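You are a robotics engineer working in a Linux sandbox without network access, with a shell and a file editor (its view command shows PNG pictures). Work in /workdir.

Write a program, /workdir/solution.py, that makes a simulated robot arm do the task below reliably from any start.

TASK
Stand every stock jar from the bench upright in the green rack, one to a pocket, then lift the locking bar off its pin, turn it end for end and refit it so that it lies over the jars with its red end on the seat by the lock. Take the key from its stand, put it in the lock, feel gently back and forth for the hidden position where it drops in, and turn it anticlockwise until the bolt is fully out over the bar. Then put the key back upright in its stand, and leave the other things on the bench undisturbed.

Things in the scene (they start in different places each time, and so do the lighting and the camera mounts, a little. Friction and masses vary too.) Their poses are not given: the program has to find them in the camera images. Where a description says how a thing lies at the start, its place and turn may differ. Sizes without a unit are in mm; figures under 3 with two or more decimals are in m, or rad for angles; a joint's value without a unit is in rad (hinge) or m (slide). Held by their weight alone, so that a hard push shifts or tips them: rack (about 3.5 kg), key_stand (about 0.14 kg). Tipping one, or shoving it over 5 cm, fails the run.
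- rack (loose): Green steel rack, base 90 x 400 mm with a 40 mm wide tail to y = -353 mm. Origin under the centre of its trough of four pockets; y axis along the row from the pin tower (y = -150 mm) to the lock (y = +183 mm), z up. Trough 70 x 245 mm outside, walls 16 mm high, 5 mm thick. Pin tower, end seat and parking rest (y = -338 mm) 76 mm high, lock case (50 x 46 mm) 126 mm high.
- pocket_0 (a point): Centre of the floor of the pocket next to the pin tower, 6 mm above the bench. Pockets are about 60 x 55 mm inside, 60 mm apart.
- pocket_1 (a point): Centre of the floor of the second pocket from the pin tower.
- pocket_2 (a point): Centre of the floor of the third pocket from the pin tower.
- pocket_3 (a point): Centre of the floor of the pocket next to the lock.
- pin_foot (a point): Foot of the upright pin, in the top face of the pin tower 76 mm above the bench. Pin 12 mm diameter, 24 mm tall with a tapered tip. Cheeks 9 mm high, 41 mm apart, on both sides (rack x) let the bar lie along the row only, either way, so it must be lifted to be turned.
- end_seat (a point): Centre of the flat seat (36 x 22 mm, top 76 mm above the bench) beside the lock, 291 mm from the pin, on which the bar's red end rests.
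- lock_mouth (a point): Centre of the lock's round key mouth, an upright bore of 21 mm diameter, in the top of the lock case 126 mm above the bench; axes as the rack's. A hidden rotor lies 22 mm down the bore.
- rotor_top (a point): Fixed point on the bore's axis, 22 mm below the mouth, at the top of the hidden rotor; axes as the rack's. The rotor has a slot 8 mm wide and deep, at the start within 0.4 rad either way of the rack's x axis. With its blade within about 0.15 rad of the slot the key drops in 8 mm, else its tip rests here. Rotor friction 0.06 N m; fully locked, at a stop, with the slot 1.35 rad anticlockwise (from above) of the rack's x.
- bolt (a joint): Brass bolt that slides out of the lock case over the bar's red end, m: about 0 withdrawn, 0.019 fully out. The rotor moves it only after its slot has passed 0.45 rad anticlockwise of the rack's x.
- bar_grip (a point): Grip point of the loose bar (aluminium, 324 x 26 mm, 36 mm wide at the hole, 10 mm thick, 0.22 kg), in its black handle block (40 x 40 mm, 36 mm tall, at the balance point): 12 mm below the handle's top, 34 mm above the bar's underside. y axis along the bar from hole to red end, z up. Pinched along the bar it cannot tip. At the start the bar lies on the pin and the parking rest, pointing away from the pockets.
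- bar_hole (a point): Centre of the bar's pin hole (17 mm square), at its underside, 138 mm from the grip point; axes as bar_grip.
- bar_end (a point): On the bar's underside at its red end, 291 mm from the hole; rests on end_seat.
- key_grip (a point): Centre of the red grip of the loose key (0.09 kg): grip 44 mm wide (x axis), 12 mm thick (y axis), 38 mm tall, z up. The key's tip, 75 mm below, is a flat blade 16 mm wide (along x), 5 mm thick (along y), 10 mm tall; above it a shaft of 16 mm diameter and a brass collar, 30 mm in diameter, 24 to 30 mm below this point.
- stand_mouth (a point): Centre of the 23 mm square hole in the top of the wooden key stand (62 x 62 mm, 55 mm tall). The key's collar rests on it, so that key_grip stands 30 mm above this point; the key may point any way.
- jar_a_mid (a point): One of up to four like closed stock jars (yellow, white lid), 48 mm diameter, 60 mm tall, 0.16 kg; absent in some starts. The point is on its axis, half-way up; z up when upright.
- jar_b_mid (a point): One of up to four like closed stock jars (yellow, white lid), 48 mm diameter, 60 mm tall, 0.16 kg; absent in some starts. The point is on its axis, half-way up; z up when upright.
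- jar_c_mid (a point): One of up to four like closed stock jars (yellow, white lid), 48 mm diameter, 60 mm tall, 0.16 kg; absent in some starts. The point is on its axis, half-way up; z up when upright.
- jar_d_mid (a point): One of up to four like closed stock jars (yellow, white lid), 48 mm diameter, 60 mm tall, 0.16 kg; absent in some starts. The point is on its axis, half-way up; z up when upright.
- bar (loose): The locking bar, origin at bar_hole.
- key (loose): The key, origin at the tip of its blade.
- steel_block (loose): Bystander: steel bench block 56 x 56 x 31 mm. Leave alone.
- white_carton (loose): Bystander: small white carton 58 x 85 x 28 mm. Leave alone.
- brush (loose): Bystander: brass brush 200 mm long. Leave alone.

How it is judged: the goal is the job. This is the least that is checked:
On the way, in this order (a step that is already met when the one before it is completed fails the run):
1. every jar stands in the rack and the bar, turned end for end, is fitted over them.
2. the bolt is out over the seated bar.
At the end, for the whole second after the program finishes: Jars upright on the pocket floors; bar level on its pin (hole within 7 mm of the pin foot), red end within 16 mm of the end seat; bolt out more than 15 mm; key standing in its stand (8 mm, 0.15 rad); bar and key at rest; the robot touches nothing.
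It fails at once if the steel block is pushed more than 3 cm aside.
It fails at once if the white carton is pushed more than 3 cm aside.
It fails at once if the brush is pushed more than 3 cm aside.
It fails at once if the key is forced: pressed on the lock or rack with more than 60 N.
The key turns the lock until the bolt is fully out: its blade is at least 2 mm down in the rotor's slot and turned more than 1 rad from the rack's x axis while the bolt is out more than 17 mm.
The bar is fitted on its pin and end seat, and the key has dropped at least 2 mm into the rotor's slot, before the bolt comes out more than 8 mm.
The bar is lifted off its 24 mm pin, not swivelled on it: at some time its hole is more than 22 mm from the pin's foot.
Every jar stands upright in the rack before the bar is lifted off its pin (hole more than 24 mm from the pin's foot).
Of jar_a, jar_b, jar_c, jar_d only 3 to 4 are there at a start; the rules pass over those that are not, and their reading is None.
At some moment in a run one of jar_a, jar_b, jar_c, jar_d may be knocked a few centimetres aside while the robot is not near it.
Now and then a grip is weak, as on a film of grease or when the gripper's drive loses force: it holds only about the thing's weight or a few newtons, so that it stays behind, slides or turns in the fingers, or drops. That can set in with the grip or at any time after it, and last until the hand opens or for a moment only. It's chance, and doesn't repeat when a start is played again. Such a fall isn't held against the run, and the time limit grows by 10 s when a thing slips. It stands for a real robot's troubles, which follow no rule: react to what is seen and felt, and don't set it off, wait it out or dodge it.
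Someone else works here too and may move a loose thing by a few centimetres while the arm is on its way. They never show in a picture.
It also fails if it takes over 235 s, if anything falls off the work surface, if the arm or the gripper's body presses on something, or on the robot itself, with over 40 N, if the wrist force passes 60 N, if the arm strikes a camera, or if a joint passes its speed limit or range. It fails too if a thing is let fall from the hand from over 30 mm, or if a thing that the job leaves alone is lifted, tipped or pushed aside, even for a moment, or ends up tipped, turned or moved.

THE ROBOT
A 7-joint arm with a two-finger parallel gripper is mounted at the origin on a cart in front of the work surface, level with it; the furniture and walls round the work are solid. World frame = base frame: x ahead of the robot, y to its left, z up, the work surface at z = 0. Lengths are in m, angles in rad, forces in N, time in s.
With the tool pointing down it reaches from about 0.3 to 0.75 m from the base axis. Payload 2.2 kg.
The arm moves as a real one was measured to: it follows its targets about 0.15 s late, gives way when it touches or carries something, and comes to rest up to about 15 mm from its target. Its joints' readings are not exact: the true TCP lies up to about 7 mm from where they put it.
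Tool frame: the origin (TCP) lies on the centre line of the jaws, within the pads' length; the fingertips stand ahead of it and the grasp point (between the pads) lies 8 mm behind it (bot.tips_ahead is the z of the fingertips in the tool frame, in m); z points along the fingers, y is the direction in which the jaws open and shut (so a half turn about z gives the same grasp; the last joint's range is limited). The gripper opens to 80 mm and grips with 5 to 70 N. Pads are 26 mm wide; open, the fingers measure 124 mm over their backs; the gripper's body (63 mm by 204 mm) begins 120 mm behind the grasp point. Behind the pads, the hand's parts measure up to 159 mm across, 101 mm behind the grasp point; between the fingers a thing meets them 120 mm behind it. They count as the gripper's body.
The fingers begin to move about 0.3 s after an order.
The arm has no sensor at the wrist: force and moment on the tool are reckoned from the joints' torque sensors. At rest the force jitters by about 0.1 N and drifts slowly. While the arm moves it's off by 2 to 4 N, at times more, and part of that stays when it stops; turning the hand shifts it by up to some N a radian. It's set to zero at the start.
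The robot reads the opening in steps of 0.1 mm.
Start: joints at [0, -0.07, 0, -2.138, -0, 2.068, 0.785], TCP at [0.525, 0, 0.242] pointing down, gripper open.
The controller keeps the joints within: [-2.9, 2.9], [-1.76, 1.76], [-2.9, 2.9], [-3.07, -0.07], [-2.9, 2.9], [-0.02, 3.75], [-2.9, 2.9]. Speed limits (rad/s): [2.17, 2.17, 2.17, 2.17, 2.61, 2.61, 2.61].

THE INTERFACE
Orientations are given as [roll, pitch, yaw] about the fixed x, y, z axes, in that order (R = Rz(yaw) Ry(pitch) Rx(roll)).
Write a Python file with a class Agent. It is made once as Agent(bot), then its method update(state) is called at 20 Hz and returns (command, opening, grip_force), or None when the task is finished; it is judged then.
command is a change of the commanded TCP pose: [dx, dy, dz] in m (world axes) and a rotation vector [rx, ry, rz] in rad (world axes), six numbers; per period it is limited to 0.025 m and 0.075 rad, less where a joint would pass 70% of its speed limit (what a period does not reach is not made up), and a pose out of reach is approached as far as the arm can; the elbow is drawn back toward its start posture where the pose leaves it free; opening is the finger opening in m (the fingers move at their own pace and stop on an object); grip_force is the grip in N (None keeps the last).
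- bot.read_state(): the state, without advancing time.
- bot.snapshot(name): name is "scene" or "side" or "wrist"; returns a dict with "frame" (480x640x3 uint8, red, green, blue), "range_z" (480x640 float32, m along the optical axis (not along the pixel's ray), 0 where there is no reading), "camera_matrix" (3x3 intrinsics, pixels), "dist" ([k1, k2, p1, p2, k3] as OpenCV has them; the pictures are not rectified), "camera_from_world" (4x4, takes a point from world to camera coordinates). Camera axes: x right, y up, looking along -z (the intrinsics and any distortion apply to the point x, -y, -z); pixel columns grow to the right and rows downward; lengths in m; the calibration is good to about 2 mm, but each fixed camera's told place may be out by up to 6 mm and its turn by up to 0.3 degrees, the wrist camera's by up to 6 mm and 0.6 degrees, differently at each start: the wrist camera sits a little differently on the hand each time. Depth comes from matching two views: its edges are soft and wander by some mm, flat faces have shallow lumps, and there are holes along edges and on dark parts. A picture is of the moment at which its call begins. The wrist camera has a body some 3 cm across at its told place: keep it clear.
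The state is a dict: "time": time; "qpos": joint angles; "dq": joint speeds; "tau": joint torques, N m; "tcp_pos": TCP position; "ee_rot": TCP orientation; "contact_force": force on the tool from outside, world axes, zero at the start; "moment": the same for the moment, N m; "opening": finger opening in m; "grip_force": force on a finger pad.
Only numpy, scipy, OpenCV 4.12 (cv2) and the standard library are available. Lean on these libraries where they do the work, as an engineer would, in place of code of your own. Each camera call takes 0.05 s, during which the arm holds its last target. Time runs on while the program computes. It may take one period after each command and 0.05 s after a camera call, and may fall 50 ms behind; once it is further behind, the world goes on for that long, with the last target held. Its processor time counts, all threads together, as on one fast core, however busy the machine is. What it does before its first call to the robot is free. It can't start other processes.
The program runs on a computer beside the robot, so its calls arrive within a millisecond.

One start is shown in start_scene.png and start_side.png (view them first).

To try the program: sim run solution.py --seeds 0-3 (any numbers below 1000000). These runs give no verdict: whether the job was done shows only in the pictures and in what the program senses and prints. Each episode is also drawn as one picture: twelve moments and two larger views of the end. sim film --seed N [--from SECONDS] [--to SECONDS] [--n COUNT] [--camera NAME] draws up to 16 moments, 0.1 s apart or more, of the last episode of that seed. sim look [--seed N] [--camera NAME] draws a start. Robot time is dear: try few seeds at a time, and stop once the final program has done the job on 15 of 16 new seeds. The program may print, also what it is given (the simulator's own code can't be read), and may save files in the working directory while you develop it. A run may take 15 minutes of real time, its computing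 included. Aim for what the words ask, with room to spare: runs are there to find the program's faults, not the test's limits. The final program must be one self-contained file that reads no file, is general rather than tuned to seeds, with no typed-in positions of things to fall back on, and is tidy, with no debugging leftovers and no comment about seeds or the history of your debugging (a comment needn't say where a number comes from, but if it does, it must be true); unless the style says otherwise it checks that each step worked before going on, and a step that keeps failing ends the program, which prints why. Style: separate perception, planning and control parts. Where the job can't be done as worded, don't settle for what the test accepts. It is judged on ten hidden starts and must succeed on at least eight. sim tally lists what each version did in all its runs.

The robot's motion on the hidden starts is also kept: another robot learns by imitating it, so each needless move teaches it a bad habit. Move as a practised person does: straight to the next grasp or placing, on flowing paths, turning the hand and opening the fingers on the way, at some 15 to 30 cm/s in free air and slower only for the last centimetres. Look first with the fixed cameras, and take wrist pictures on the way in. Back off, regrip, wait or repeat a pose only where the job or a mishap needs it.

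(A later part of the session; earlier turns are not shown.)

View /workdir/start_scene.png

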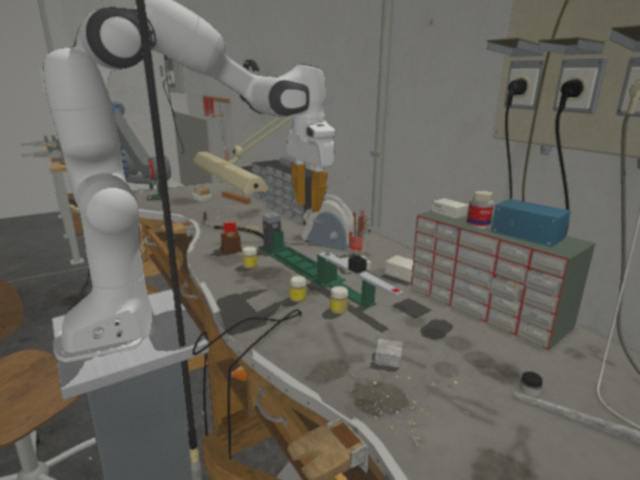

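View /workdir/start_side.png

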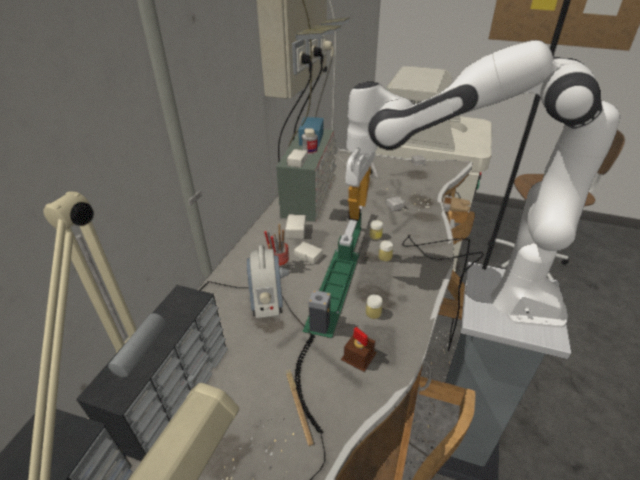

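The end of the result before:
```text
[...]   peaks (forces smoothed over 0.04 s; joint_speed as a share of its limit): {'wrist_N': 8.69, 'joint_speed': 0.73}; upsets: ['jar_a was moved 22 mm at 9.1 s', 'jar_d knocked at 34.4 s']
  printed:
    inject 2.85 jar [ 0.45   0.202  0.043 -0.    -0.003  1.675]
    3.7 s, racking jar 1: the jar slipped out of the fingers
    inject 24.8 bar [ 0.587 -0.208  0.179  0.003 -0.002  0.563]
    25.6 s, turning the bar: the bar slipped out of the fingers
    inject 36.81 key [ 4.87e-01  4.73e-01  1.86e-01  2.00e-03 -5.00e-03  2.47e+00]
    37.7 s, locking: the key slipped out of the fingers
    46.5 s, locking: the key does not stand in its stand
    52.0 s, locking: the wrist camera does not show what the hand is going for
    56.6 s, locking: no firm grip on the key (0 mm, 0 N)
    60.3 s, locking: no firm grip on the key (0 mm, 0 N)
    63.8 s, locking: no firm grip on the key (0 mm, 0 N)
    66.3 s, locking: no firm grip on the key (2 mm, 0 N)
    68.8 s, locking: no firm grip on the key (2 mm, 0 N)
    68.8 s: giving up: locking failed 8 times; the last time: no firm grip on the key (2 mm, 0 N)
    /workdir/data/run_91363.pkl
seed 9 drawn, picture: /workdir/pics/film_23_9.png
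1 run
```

```bash
cd /workdir && python3 dev/pl.py last 3 50; python3 dev/shots.py last 38 57 | grep -v BAD | cut -c1-170 | head -120; sim film --seed 9 --from 13 --to 36 --n 16 --camera side
```

View /workdir/pics/b.png

View /workdir/pics/a.png

```text
3.00 travel/wait | 3.25 travel/look | 3.30 travel/wait_for_path/wait | 3.70 wait | 4.70 look_for/look | 4.85 travel/wait | 4.95 travel/look | 5.00 travel/wait | 5.35 travel/look | 5.40 take/wait | 6.20 travel/wait | 6.65 travel/look | 6.70 lower/wait_for_path/wait | 6.95 lower/wait | 7.55 wait_until_open/wait | 8.10 look | 8.15 travel/wait | 8.85 travel/look | 8.90 travel/wait | 9.25 travel/look | 9.30 take/wait | 10.10 travel/wait | 10.15 travel/look | 10.20 travel/wait | 10.70 travel/look | 10.75 lower/wait_for_path/wait | 11.00 lower/wait | 11.60 wait_until_open/wait | 12.15 look | 12.20 travel/wait | 13.10 travel/look | 13.15 travel/wait | 13.50 travel/look | 13.55 take/wait | 14.30 travel/wait | 14.50 travel/look | 14.55 travel/wait | 15.05 travel/look | 15.10 lower/wait_for_path/wait | 15.35 lower/wait | 15.95 wait_until_open/wait | 16.50 look | 16.55 travel/wait | 17.60 travel/look | 17.65 travel/wait | 18.00 travel/look | 18.05 take/wait | 18.80 travel/wait | 19.15 travel/look | 19.20 travel/wait | 19.70 travel/look | 19.75 lower/wait_for_path/wait | 19.95 lower/wait | 20.60 wait_until_open/wait | 21.15 look | 21.20 travel/wait | 22.60 travel/look | 22.65 travel/wait | 23.00 travel/look | 23.05 take/wait | 23.75 travel/wait | 25.65 wait | 26.70 look_for/look | 26.85 travel/wait | 27.61 travel/look | 27.66 travel/wait | 28.01 travel/look | 28.06 take/wait | 28.91 travel/wait | 30.81 travel/look | 30.86 travel/wait | 31.31 travel/look | 31.36 lower/wait_for_path/wait | 31.46 lower/wait | 32.36 wait_until_open/wait | 32.81 look | 32.86 travel/wait | 34.76 travel/look | 34.81 travel/wait | 35.16 travel/look | 35.21 take/wait | 35.96 travel/wait | 37.66 wait | 38.71 look_for/look | 38.86 travel/wait | 39.96 travel/look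 | 40.01 travel/wait | 40.36 travel/look | 40.41 take/wait | 41.11 travel/wait | 43.51 travel/look | 43.56 travel/wait | 43.91 travel/look | 43.96 lower/wait_for_path/wait | 44.06 lower/wait | 45.96 wait_until_open/wait | 46.41 look | 46.46 wait | 46.56 wait | 46.76 travel/wait | t 38.86 wrist
    KEY good [502.17 315.06  10.3 ] d [ -0.8   -0.34  -2.13  52.95   6.21 -41.09] sup 1.00 stray 0.00 hol 0.00 [0.29 0.23]
    KEY good [502.17 315.09  10.33] d [-0.    0.03  0.02 -0.34 -0.14  0.43] sup 1.00 stray 0.00 hol 0.00 [0.31 0.24]
    KEY good [502.17 315.07  10.3 ] d [  -0.81   -0.33   -2.14 -225.05  -87.16   89.37] sup 1.00 stray 0.00 hol 0.00 [0.29 0.23]
    KEY good [502.17 315.09  10.33] d [-0.    0.02  0.03 -2.02 -1.06  1.22] sup 1.00 stray 0.00 hol 0.00 [0.31 0.24]
    KEY good [502.09 314.8   10.61] d [ -0.65   0.17  -3.53 -36.98 272.45  25.76] sup 0.89 stray 0.11 hol 0.00 [0.38 0.3 ]
    KEY good [502.18 315.05  10.3 ] d [  -0.8    -0.35   -2.13 -106.36  -71.97 -257.44] sup 1.00 stray 0.00 hol 0.00 [0.29 0.23]
    KEY good [502.17 315.08  10.33] d [-0.01  0.02  0.02 -0.55 -0.87 -1.89] sup 1.00 stray 0.00 hol 0.00 [0.31 0.24]
    KEY good [502.18 315.05  10.3 ] d [ -0.8   -0.35  -2.13 -53.76 -25.93 308.01] sup 1.00 stray 0.00 hol 0.00 [0.29 0.23]
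    KEY good [502.17 315.09  10.33] d [-0.01  0.04  0.03 -0.45  0.33  0.56] sup 1.00 stray 0.00 hol 0.00 [0.31 0.24]
t 40.01 wrist
    STAND good [481.47 483.6   55.35] d [ 0.3  -0.43 -0.04  0.06  0.08  6.56] sup 0.91 stray 0.07 hol 0.04 [0.25 0.22]
    KEY good [501.72 315.04  10.06] d [-0.44 -0.05 -0.27  0.68 16.26  3.76] sup 0.99 stray 0.00 hol 0.00 [0.27 0.22]
t 40.41 wrist
    STAND good [481.08 483.5   55.13] d [-0.39 -0.1  -0.22  0.03  0.05  0.15] sup 0.92 stray 0.07 hol 0.03 [0.29 0.22]
    KEY good [501.61 314.49   9.94] d [-0.11 -0.55 -0.11 -6.08  0.07 -6.55] sup 1.00 stray 0.00 hol 0.00 [0.26 0.2 ]
t 43.56 wrist
    STAND good [481.55 483.19  54.88] d [ 0.47 -0.31 -0.25  0.06  0.   -6.77] sup 0.93 stray 0.06 hol 0.04 [0.21 0.22]
    KEY good [510.85 397.97 142.49] d [-0.36  0.09 -0.44 -0.38 -1.33 -0.8 ] sup 1.00 stray 0.00 hol 0.01 [0.31 0.18]
t 43.96 wrist
    STAND good [481.71 483.04  54.84] d [ 0.16 -0.15 -0.04  0.03 -0.01  1.24] sup 0.93 stray 0.06 hol 0.04 [0.21 0.21]
    KEY good [508.83 398.05 130.69] d [-0.03 -0.1  -0.07 -0.13 -0.5  -0.27] sup 1.00 stray 0.00 hol 0.01 [0.31 0.18]
t 46.46 wrist
    KEY good [483.81 433.74  63.08] d [ -2.53  -2.58  -8.09 210.84 149.01  50.53] sup 1.00 stray 0.00 hol 0.00 [0.3 0.2]
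    STAND good [484.06 490.69  55.19] d [ 2.35  7.65  0.35  0.04 -0.02 -0.21] sup 0.99 stray 0.01 hol 0.04 [0.27 0.18]
t 50.78 wrist
    STAND good [483.97 496.71  54.96] d [ -0.09   6.02  -0.23   0.03   0.03 -51.7 ] sup 0.93 stray 0.06 hol 0.04 [0.26 0.22]
t 51.18 wrist
    STAND good [484.14 496.35  54.61] d [ 0.17 -0.36 -0.35 -0.01 -0.   -0.63] sup 0.94 stray 0.06 hol 0.03 [0.31 0.22]
t 51.93 wrist
    STAND good [484.14 496.72  54.84] d [-0.    0.37  0.23 -0.04 -0.    3.11] sup 0.94 stray 0.05 hol 0.03 [0.3  0.24]
t 52.38 wrist
    KEY good [497.12 432.76   9.67] d [  -0.24    1.4    -1.79  -84.76 -162.95   18.33] sup 0.98 stray 0.00 hol 0.00 [0.27 0.19]
    KEY good [497.21 432.67   9.66] d [ 0.09 -0.09 -0.01 -3.77 -8.89  8.24] sup 1.00 stray 0.00 hol 0.00 [0.3 0.2]
    KEY good [497.05 432.78   9.7 ] d [  -0.3     1.41   -1.76   12.14  100.41 -110.93] sup 1.00 stray 0.00 hol 0.00 [0.27 0.19]
    KEY good [497.21 432.67   9.66] d [ 0.15 -0.1  -0.04 -0.54 -0.9   1.13] sup 1.00 stray 0.00 hol 0.00 [0.3 0.2]
    KEY good [497.02 432.77   9.67] d [ -0.33   1.4   -1.79 -16.33  -0.5  239.21] sup 0.99 stray 0.00 hol 0.00 [0.27 0.19]
    KEY good [497.21 432.68   9.66] d [ 0.19 -0.09 -0.01 -5.11 -0.14  2.13] sup 1.00 stray 0.00 hol 0.00 [0.3 0.2]
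    KEY good [497.09 432.77   9.69] d [  -0.27    1.4    -1.77  -34.64  -73.44 -325.33] sup 1.00 stray 0.00 hol 0.00 [0.27 0.19]
    KEY good [497.21 432.68   9.66] d [ 0.12 -0.09 -0.03  0.21 -0.51  1.06] sup 1.00 stray 0.00 hol 0.00 [0.3 0.2]
    KEY good [497.05 432.77   9.66] d [  -0.3     1.41   -1.8   622.07 -336.84   68.61] sup 1.00 stray 0.00 hol 0.00 [0.27 0.19]
    KEY good [497.21 432.67   9.66] d [ 0.15 -0.1  -0.01 -3.43 -0.77  2.48] sup 1.00 stray 0.00 hol 0.00 [0.3 0.2]
t 54.46 wrist
    STAND good [483.31 497.42  55.81] d [-0.83  0.7   0.97  0.06  0.06 10.15] sup 0.92 stray 0.06 hol 0.03 [0.23 0.21]
    KEY good [496.5  433.24  10.34] d [ -0.7    0.57   0.69  29.91 -18.5   -4.52] sup 1.00 stray 0.00 hol 0.00 [0.35 0.36]
t 54.86 wrist
    STAND good [483.02 497.24  55.93] d [-0.29 -0.18  0.11  0.08  0.04 -4.02] sup 0.93 stray 0.06 hol 0.03 [0.26 0.21]
    KEY good [496.07 432.99  10.53] d [ -0.43  -0.25   0.19  -8.58   5.58 -16.29] sup 0.99 stray 0.01 hol 0.00 [0.39 0.4 ]
picture: /workdir/pics/part_0_9.png
```

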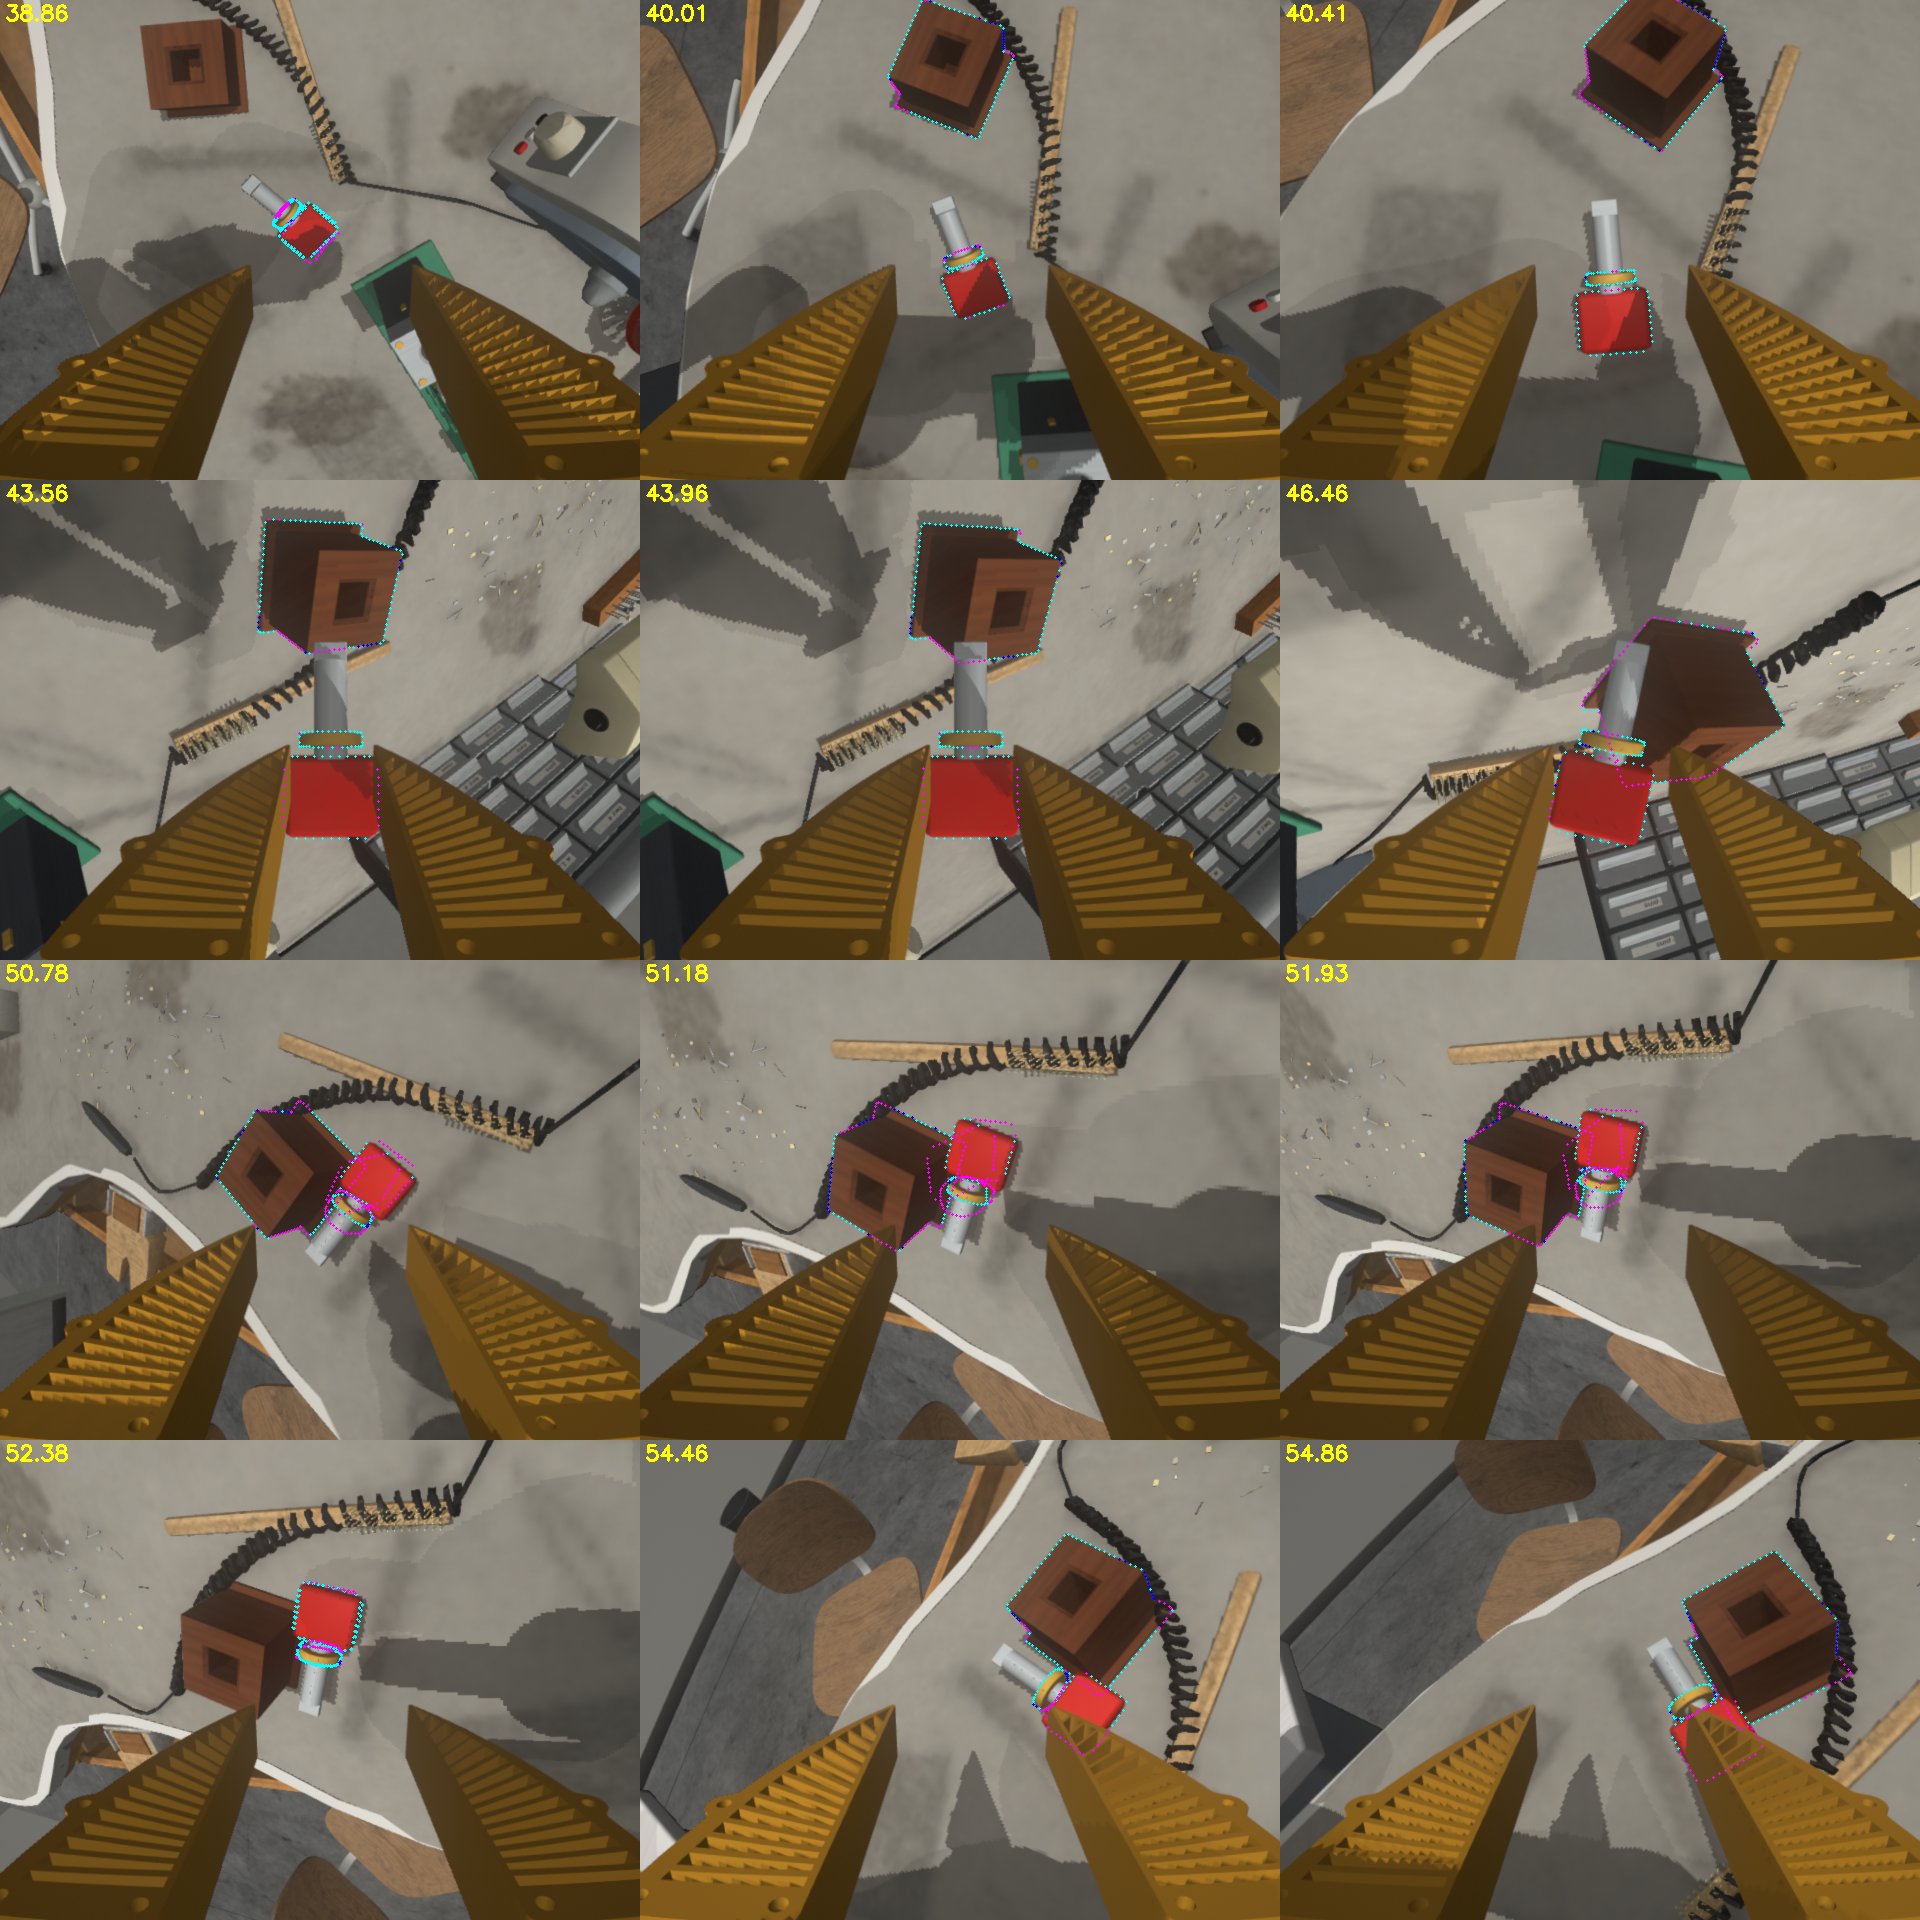

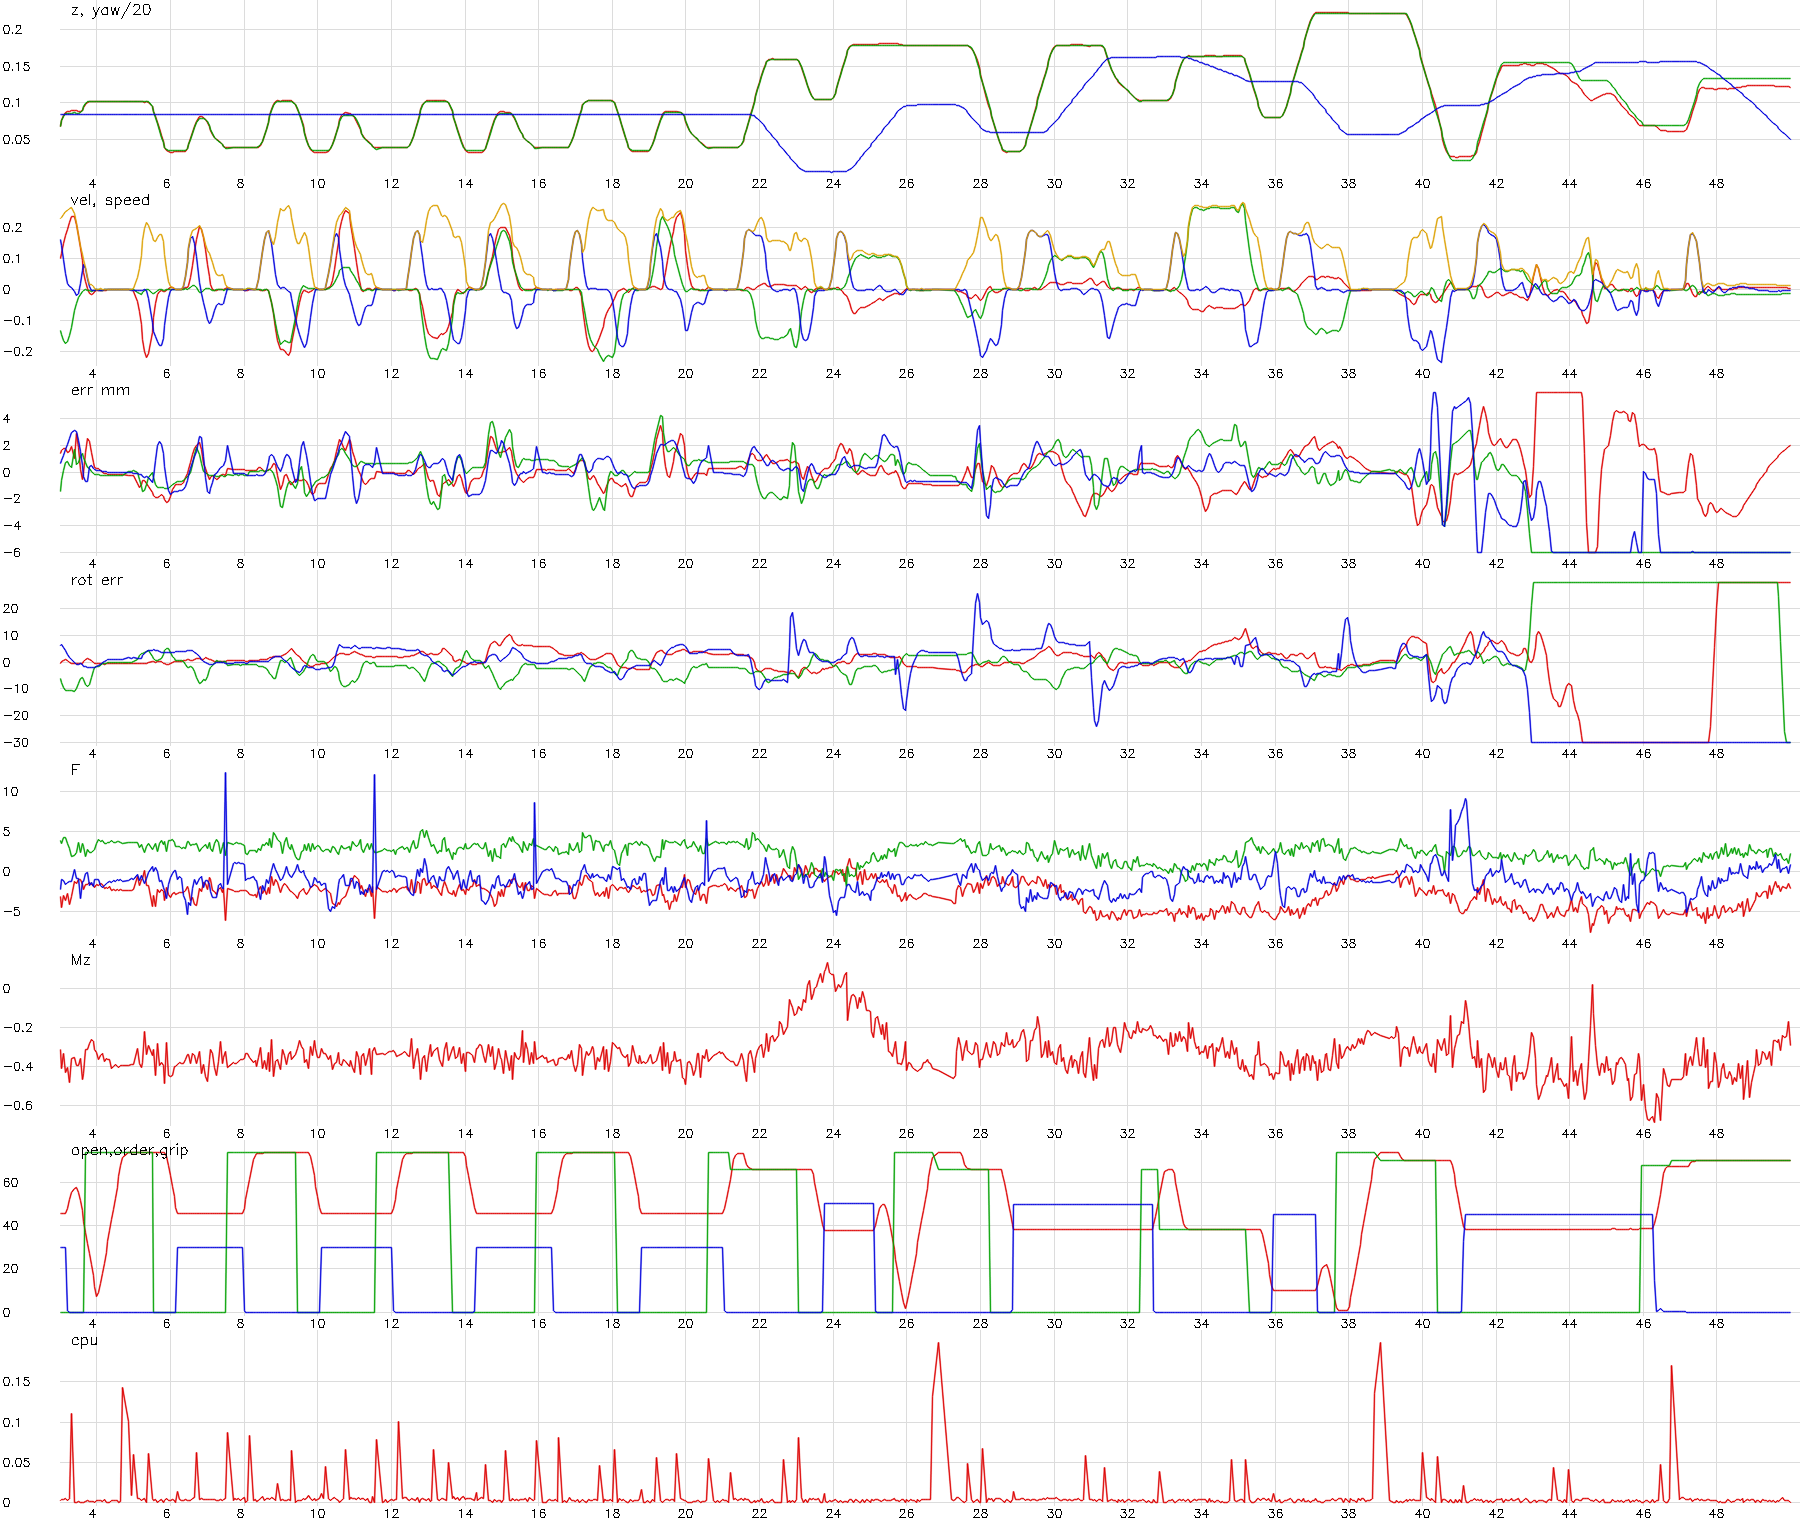

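```bash
cd /workdir && cat > /tmp/j.py <<'E'
import sys,pickle; sys.path.append('dev')
from pt import *
log,n,fits=pickle.load(open('data/run_91363.pkl','rb'))
for l in log:
    if 39<l['time']<52 and int(l['time']*20)%5==0: print('%.2f'%l['time'],np.array(l['qpos']),np.array(l['dq']),l['ref'],(l['here']-l['ref'])*1000//1)
E
python3 /tmp/j.py; cat dev/armsim.py | head -80
```

```text
39.26 [ 0.65  0.23 -0.11 -1.8   0.01  2.03  0.2 ] [-0.08 -0.02  0.07 -0.02  0.    0.02 -0.1 ] [ 0.53  0.33  0.22  0.   -0.    1.12] [-1.  0. -1.  0. -1. -3.]
39.51 [ 0.61  0.21 -0.09 -1.83  0.08  2.05  0.05] [-0.26 -0.13  0.08 -0.24  0.5   0.17 -1.05] [0.53 0.33 0.22 0.06 0.02 1.21] [-1. -1. -1.  5.  2.  7.]
39.76 [ 0.54  0.2  -0.06 -1.93  0.23  2.14 -0.25] [-0.27  0.    0.11 -0.49  0.66  0.45 -1.35] [0.52 0.33 0.2  0.18 0.06 1.38] [-3. -1. -1.  9.  1.  2.]
40.01 [ 0.47  0.23 -0.03 -2.02  0.4   2.24 -0.61] [-0.33  0.28  0.18 -0.22  0.73  0.32 -1.48] [0.51 0.32 0.15 0.3  0.1  1.57] [-3. -1.  0.  7.  0.  1.]
40.26 [ 0.39  0.3   0.02 -2.05  0.57  2.29 -0.94] [-0.34  0.28  0.21 -0.04  0.66  0.   -1.4 ] [0.51 0.32 0.11 0.42 0.15 1.75] [ -1.   0.   4.  -8.  -1. -15.]
40.51 [ 0.29  0.41  0.08 -2.06  0.73  2.31 -1.3 ] [-0.33  0.51  0.21  0.    0.42  0.21 -0.99] [0.5  0.32 0.06 0.52 0.2  1.9 ] [ -4.  -3.  -2.  -3.   1. -11.]
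40.76 [ 0.26  0.49  0.11 -2.04  0.76  2.35 -1.39] [-0.01  0.08  0.06  0.11 -0.02  0.05 -0.01] [0.5  0.32 0.02 0.54 0.2  1.93] [-3.  0.  1. -2.  5. -8.]
41.01 [ 0.25  0.49  0.12 -2.04  0.76  2.35 -1.4 ] [-0.06  0.01  0.06  0.   -0.    0.   -0.03] [0.5  0.32 0.02 0.54 0.2  1.93] [-1.  2.  4.  3.  3. -2.]
41.26 [ 0.23  0.5   0.14 -2.04  0.76  2.35 -1.4 ] [-0.06  0.    0.06 -0.    0.    0.   -0.  ] [0.5  0.32 0.02 0.54 0.2  1.93] [ 0.  3.  5. 10.  4. -1.]
41.51 [ 0.22  0.47  0.14 -2.04  0.73  2.33 -1.38] [-0.02 -0.29 -0.   -0.01 -0.13 -0.23  0.18] [0.5  0.32 0.05 0.54 0.2  1.93] [ 2. -1. -7.  1.  3.  4.]
41.76 [ 0.22  0.35  0.15 -2.08  0.72  2.33 -1.38] [ 0.   -0.61  0.2  -0.42  0.03  0.32 -0.3 ] [0.5  0.32 0.09 0.54 0.16 1.98] [ 3.  1. -3.  6.  0.  9.]
42.01 [ 0.24  0.2   0.21 -2.19  0.73  2.45 -1.49] [ 0.14 -0.55  0.14 -0.38  0.06  0.52 -0.47] [0.5  0.34 0.14 0.52 0.03 2.13] [ 2.  0. -3.  6.  2.  4.]
42.26 [ 0.28  0.12  0.24 -2.29  0.78  2.62 -1.64] [ 0.23 -0.15  0.15 -0.35  0.25  0.83 -0.7 ] [ 0.49  0.35  0.15  0.51 -0.1   2.29] [ 1.  0. -4.  6. -2.  2.]
42.51 [ 0.34  0.1   0.29 -2.36  0.87  2.84 -1.84] [ 0.25 -0.01  0.19 -0.23  0.45  0.88 -0.88] [ 0.49  0.37  0.15  0.5  -0.23  2.45] [ 2. -1. -5.  2. -2. -2.]
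42.76 [ 0.4   0.1   0.35 -2.4   1.04  3.06 -2.12] [ 0.08  0.12  0.44  0.    1.14  0.88 -1.51] [ 0.49  0.39  0.15  0.49 -0.37  2.61] [ 0. -1. -1.  5. -4. -4.]
43.01 [ 0.37  0.15  0.47 -2.35  1.39  3.22 -2.55] [ 0.07  0.2   0.03  0.43  1.51  0.25 -1.85] [ 0.48  0.4   0.15  0.47 -0.5   2.77] [  0.  -9.  -4.   1.  35. -48.]
43.26 [ 0.6   0.18  0.25 -2.27  1.63  3.23 -2.84] [ 1.48  0.08 -1.42  0.16  0.37 -0.   -0.34] [ 0.48  0.42  0.15  0.46 -0.63  2.92] [  18.  -23.   -2.    8.  129. -160.]
43.51 [ 0.98  0.2  -0.12 -2.25  1.68  3.23 -2.85] [ 1.51  0.12 -1.51 -0.    0.16 -0.14  0.  ] [ 0.48  0.44  0.15  0.45 -0.77  3.08] [  18.  -36.   -6.  -12.  243. -299.]
43.76 [ 1.31  0.24 -0.46 -2.25  1.72  3.18 -2.85] [ 1.07  0.18 -1.09  0.    0.18 -0.22 -0.01] [ 0.47  0.45  0.15  0.44 -0.9   3.24] [  22.  -55.  -15.  -17.  373. -451.]
44.26 [ 1.93  0.51 -1.06 -2.27  1.9   2.98 -2.88] [ 0.98  0.99 -0.8  -0.06  0.63 -0.48 -0.1 ] [ 0.47  0.48  0.13  0.42 -1.11  3.49] [  12.  -70.  -12.  -23.  545. -628.]
44.51 [ 2.15  0.81 -1.18 -2.27  2.07  2.91 -2.89] [ 0.81  1.29 -0.16  0.08  0.51 -0.01 -0.  ] [ 0.47  0.48  0.13  0.42 -1.12  3.5 ] [ -10.  -50.  -25.  -62.  455. -511.]
44.76 [ 2.24  1.06 -1.21 -2.25  2.11  2.91 -2.86] [-0.01  0.47 -0.07  0.08  0.01 -0.    0.05] [ 0.47  0.48  0.13  0.42 -1.12  3.5 ] [  -6.  -42.  -23. -111.  331. -397.]
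45.01 [ 2.24  1.09 -1.22 -2.24  2.11  2.91 -2.85] [ 0.    0.   -0.01  0.01  0.04  0.    0.  ] [ 0.47  0.48  0.13  0.42 -1.12  3.5 ] [   1.  -43.  -18. -119.  304. -383.]
45.26 [ 2.24  1.14 -1.22 -2.23  2.15  2.9  -2.86] [-0.    0.28  0.07  0.05  0.21 -0.09  0.  ] [ 0.47  0.48  0.12  0.42 -1.12  3.5 ] [   4.  -44.  -10. -119.  288. -392.]
45.51 [ 2.24  1.2  -1.2  -2.22  2.2   2.89 -2.86] [ 0.    0.21  0.06  0.04  0.18 -0.05 -0.  ] [ 0.47  0.48  0.1   0.42 -1.12  3.5 ] [   4.  -44.   -9. -123.  278. -386.]
45.76 [ 2.24  1.25 -1.18 -2.21  2.25  2.88 -2.86] [-0.02  0.15  0.09  0.05  0.17 -0.03  0.  ] [ 0.47  0.48  0.08  0.42 -1.12  3.5 ] [   4.  -44.   -5. -125.  270. -387.]
46.01 [ 2.24  1.27 -1.17 -2.2   2.26  2.88 -2.86] [ 0.  0.  0.  0. -0.  0.  0.] [ 0.47  0.48  0.07  0.42 -1.12  3.5 ] [   2.  -43.    0. -124.  277. -382.]
46.26 [ 2.24  1.27 -1.17 -2.2   2.27  2.87 -2.86] [-0. -0. -0.  0.  0. -0. -0.] [ 0.47  0.48  0.07  0.42 -1.12  3.5 ] [   1.  -43.   -1. -122.  278. -386.]
46.76 [ 2.24  1.27 -1.17 -2.2   2.27  2.86 -2.86] [-0. -0. -0. -0. -0.  0. -0.] [ 0.47  0.48  0.07  0.42 -1.12  3.5 ] [  -2.  -41.   -8. -117.  296. -380.]
47.03 [ 2.24  1.27 -1.17 -2.2   2.27  2.86 -2.86] [ 0.  0.  0.  0. -0. -0. -0.] [ 0.47  0.48  0.07  0.42 -1.12  3.5 ] [  -2.  -41.   -8. -117.  296. -380.]
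47.28 [ 2.25  1.25 -1.19 -2.21  2.21  2.86 -2.83] [ 0.16 -0.3  -0.3  -0.18 -0.51  0.    0.18] [ 0.47  0.48  0.08  0.42 -1.12  3.5 ] [   1.  -41.   -7. -121.  292. -374.]
47.53 [ 2.28  1.13 -1.26 -2.26  2.08  2.86 -2.77] [-0.01 -0.54 -0.19 -0.14 -0.35 -0.03  0.22] [ 0.47  0.48  0.13  0.42 -1.11  3.48] [  -3.  -40.   -9. -105.  302. -381.]
47.78 [ 2.24  0.99 -1.3  -2.29  2.04  2.76 -2.71] [-0.27 -0.64 -0.11 -0.09 -0.14 -0.38  0.35] [ 0.47  0.48  0.13  0.42 -1.02  3.31] [  -3.  -40.  -14.  -40.  342. -351.]
48.03 [ 2.16  0.82 -1.31 -2.31  1.98  2.69 -2.61] [-0.33 -0.69 -0.   -0.05 -0.29 -0.23  0.48] [ 0.47  0.47  0.13  0.42 -0.91  3.09] [  -3.  -41.  -14.   34.  353. -315.]
48.28 [ 2.06  0.65 -1.28 -2.31  1.9   2.64 -2.47] [-0.46 -0.63  0.2  -0.   -0.34 -0.14  0.62] [ 0.47  0.47  0.13  0.42 -0.8   2.87] [  -4.  -42.  -15.  105.  349. -290.]
48.53 [ 1.94  0.51 -1.21 -2.31  1.82  2.61 -2.3 ] [-0.52 -0.49  0.3   0.01 -0.32 -0.14  0.75] [ 0.47  0.47  0.13  0.42 -0.69  2.65] [  -4.  -43.  -13.  171.  326. -275.]
48.78 [ 1.81  0.41 -1.13 -2.31  1.75  2.57 -2.1 ] [-0.54 -0.31  0.35  0.02 -0.27 -0.15  0.86] [ 0.47  0.46  0.13  0.41 -0.58  2.43] [  -3.  -43.  -11.  229.  283. -272.]
49.03 [ 1.68  0.35 -1.04 -2.3   1.69  2.53 -1.87] [-0.51 -0.17  0.36  0.03 -0.22 -0.14  0.95] [ 0.47  0.46  0.13  0.41 -0.46  2.21] [  -2.  -44.   -9.  271.  224. -279.]
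49.28 [ 1.55  0.32 -0.96 -2.3   1.64  2.5  -1.63] [-0.46 -0.1   0.34  0.04 -0.2  -0.1   1.02] [ 0.47  0.46  0.13  0.41 -0.35  1.99] [  -1.  -45.  -10.  298.  153. -297.]
49.53 [ 1.45  0.3  -0.87 -2.29  1.58  2.48 -1.36] [-0.4  -0.07  0.32  0.04 -0.21 -0.05  1.1 ] [ 0.47  0.46  0.13  0.41 -0.24  1.77] [   0.  -46.  -10.  310.   74. -323.]
49.78 [ 1.36  0.29 -0.8  -2.27  1.53  2.47 -1.08] [-0.34 -0.04  0.29  0.05 -0.27 -0.02  1.19] [ 0.48  0.45  0.13  0.41 -0.13  1.55] [   1.  -47.  -11.  307.  -10. -354.]
50.03 [ 1.28  0.28 -0.73 -2.26  1.45  2.47 -0.77] [-0.28 -0.02  0.25  0.07 -0.35 -0.01  1.29] [ 0.48  0.45  0.13  0.41 -0.02  1.33] [   2.  -47.  -12.  291.  -93. -386.]
50.28 [ 1.21  0.27 -0.67 -2.24  1.35  2.46 -0.43] [-0.25  0.    0.22  0.11 -0.46 -0.05  1.39] [0.48 0.45 0.13 0.41 0.09 1.11] [   2.  -47.  -13.  260. -170. -415.]
50.53 [ 1.15  0.28 -0.62 -2.21  1.22  2.44 -0.08] [-0.22  0.04  0.16  0.16 -0.53 -0.16  1.44] [0.48 0.44 0.13 0.41 0.2  0.89] [   3.  -47.  -12.  219. -236. -437.]
50.78 [ 1.1   0.3  -0.59 -2.15  1.08  2.38  0.28] [-0.21  0.12  0.12  0.27 -0.55 -0.32  1.44] [0.48 0.44 0.13 0.41 0.31 0.67] [   3.  -46.  -13.  167. -285. -452.]
51.03 [ 1.05  0.33 -0.57 -2.08  0.97  2.3   0.59] [-0.18  0.18  0.08  0.32 -0.48 -0.43  1.32] [0.48 0.44 0.13 0.41 0.42 0.45] [   3.  -46.  -15.  111. -329. -434.]
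51.28 [ 0.98  0.43 -0.51 -1.99  0.9   2.21  0.85] [-0.37  0.47  0.35  0.21  0.   -0.03  0.35] [0.48 0.44 0.11 0.41 0.52 0.25] [   4.  -46.  -14.   50. -352. -427.]
51.53 [ 0.93  0.48 -0.46 -1.96  0.89  2.21  0.9 ] [-0.1  -0.16  0.09  0.03 -0.23 -0.12  0.25] [0.48 0.44 0.08 0.41 0.54 0.21] [   3.  -49.  -16.   27. -343. -440.]
51.78 [ 0.9   0.4  -0.43 -1.96  0.81  2.18  0.96] [-0.18 -0.33  0.17 -0.02 -0.3  -0.08  0.2 ] [0.48 0.44 0.12 0.41 0.54 0.22] [   4.  -47.  -16.   30. -340. -441.]
import numpy as np
from kin import *
MASS=[4.97,.65,3.23,3.59,1.23,1.67,1.8]
COM=np.array([[0,0,-.05],[0,-.03,0],[.027,.039,-.066],[-.053,.104,.027],[-.012,.041,-.038],[.06,-.014,-.01],[0,0,.12]])
INE=[.01,.02,.03,.025,.02,.004,.012]
def mass(q):
    T=np.eye(4);Z=[];O=[];M=np.zeros((7,7))
    for i,((a,d,al),t) in enumerate(zip(DH,q)):
        ca,sa,c,s=np.cos(al),np.sin(al),np.cos(t),np.sin(t)
        T=T@np.array([[c,-s,0,a],[s*ca,c*ca,-sa,-d*sa],[s*sa,c*sa,ca,d*ca],[0,0,0,1]]);Z.append(T[:3,2]);O.append(T[:3,3])
        z=np.array(Z);v=np.cross(z,T[:3,:3]@COM[i]+T[:3,3]-np.array(O)); M[:i+1,:i+1]+=MASS[i]*v@v.T+INE[i]*z@z.T
    return M
Q0=np.array([0,-.07,0,-2.138,0,2.068,.785])
class Sim:
    def __init__(s,f=(.9,.95,.8,1.1,.8,1.15,.47),visc=(1,1,1,1,.5,.5,.3),arm=.2,delay=3,gain=.033,ms=1,dx=37,smooth=0.,bias=(0,.8,0,-.6,0,.2,0),fl=0.,ks=1.):
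        s.bias=np.array(bias);s.fl=fl;s.f0=np.array(f);s.ks=ks
        s.ms=ms;s.dx=dx;s.delay=delay;s.smooth=smooth;s.flt=Q0.copy()
        s.q=Q0.copy();s.dq=np.zeros(7);s.qt=Q0.copy();s.p,s.R,_=fk(Q0);s.f=np.array(f);s.visc=np.array(visc);s.arm=arm;s.buf=[Q0.copy()]*20;s.t=0;s.gain=gain;s.fr=np.zeros(7);s.F=np.zeros(6)
    def step(s,c):
        c=np.array(c,float); old=s.qt.copy()
        if c.any() or s.t>=0:
            c[3:]*=min(1,.075/(np.linalg.norm(c[3:])+1e-12));c[:3]*=min(1,.025/(np.linalg.norm(c[:3])+1e-12))
            s.p=s.p+c[:3];s.R=Ro.from_rotvec(c[3:]).as_matrix()@s.R
            for k in range(2):
                p,R,J=fk(s.qt);Jp=np.linalg.pinv(J);w=np.zeros(7);w[2]=-s.qt[2]*s.gain*(k==0)
                s.qt=s.qt+Jp@np.r_[s.p-p,Ro.from_matrix(s.R@R.T).as_rotvec()]+w-Jp@(J@w)
        J=fk(s.q,.107)[2];K=np.diag([40,30,50,25,35,25,10.])+J.T@np.diag([400*s.ks]*3+[15]*3)@J;D=np.diag(np.array([4,6,5,5,3,2,1])+s.visc)+J.T@np.diag([s.dx]*3+[2]*3)@J
        M=mass(s.q)*s.ms+np.eye(7)*s.arm;h=.01;A=np.linalg.inv(M+h*D);ext=fk(s.q)[2].T@s.F+s.bias
        for k in range(5):
            s.buf.append(old+(s.qt-old)*(k+1)/5);s.buf.pop(0);i=int(s.delay);u=s.delay-i;qt=s.buf[-1-i]*(1-u)+s.buf[-2-i]*u;s.flt=s.flt+(qt-s.flt)*(h/(h+s.smooth));qt=s.flt
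            v=A@(M@s.dq+h*(K@(qt-s.q)+ext+s.fr))
            for it in range(3):
                for j in range(7):
                    n=min(max(s.fr[j]-v[j]/(h*A[j,j]),-s.f[j]),s.f[j]);v=v+A[:,j]*h*(n-s.fr[j]);s.fr[j]=n
            s.dq=v;s.q=s.q+h*v
        s.t+=.05
    def state(s):
        p,R,J=fk(s.q); return dict(time=s.t,qpos=s.q.copy(),dq=s.dq+np.random.randn(7)*.001,tcp_pos=p,ee_rot=Ro.from_matrix(R).as_euler('xyz'),contact_force=np.zeros(3),moment=np.zeros(3),opening=.08,grip_force=0)
if __name__=='__main__':
    from util import *
    log,shots=pickle.load(open('data/explore.pkl','rb')); log=[l for l in log if l['time']<62]
    g=lambda k:np.array([l[k] for l in log]); t=g('time'); cmd=np.diff(np.vstack([[.525,0,.242,0,0,0],np.c_[g('cmd'),0*t,0*t,g('cyaw')]]),axis=0)
    def run(**k):
        s=Sim(**k);P=[];Q=[]
        for i in range(len(t)):
            st=s.state();P.append(np.r_[st['tcp_pos'],st['ee_rot']]);Q.append(s.q)
            while s.t<t[i]-.01: s.step(np.zeros(6))
            s.step(cmd[i])
        e=np.array(P)-np.c_[g('tcp_pos'),g('ee_rot')];e=(e+np.pi)%(2*np.pi)-np.pi; print(k,(np.sqrt((e**2).mean(0))*1000).round(2));return e,np.array(Q)
    for d in (0,1,2):
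        for a in (.1,.5): run(delay=d,arm=a)
    for v in (0,2): run(delay=1,visc=np.array((1,1,1,1,.5,.5,.3))*v)
    for f in ((.5,.95,.5,1.1,.8,1.15,.47),(1.3,.95,1.2,1.1,.8,1.15,.47),(.9,.95,.8,1.1,1.2,1.15,.47),(.9,.75,.8,.9,.8,1.,.4)): run(delay=1,f=f)
    e,Q=run(delay=1)
    plot([('pos',t,e[:,:3]*1000),('rot',t,e[:,3:]*1000),('q',t,(Q-g('qpos'))*1000)],'pics/a.png',H=300)
```

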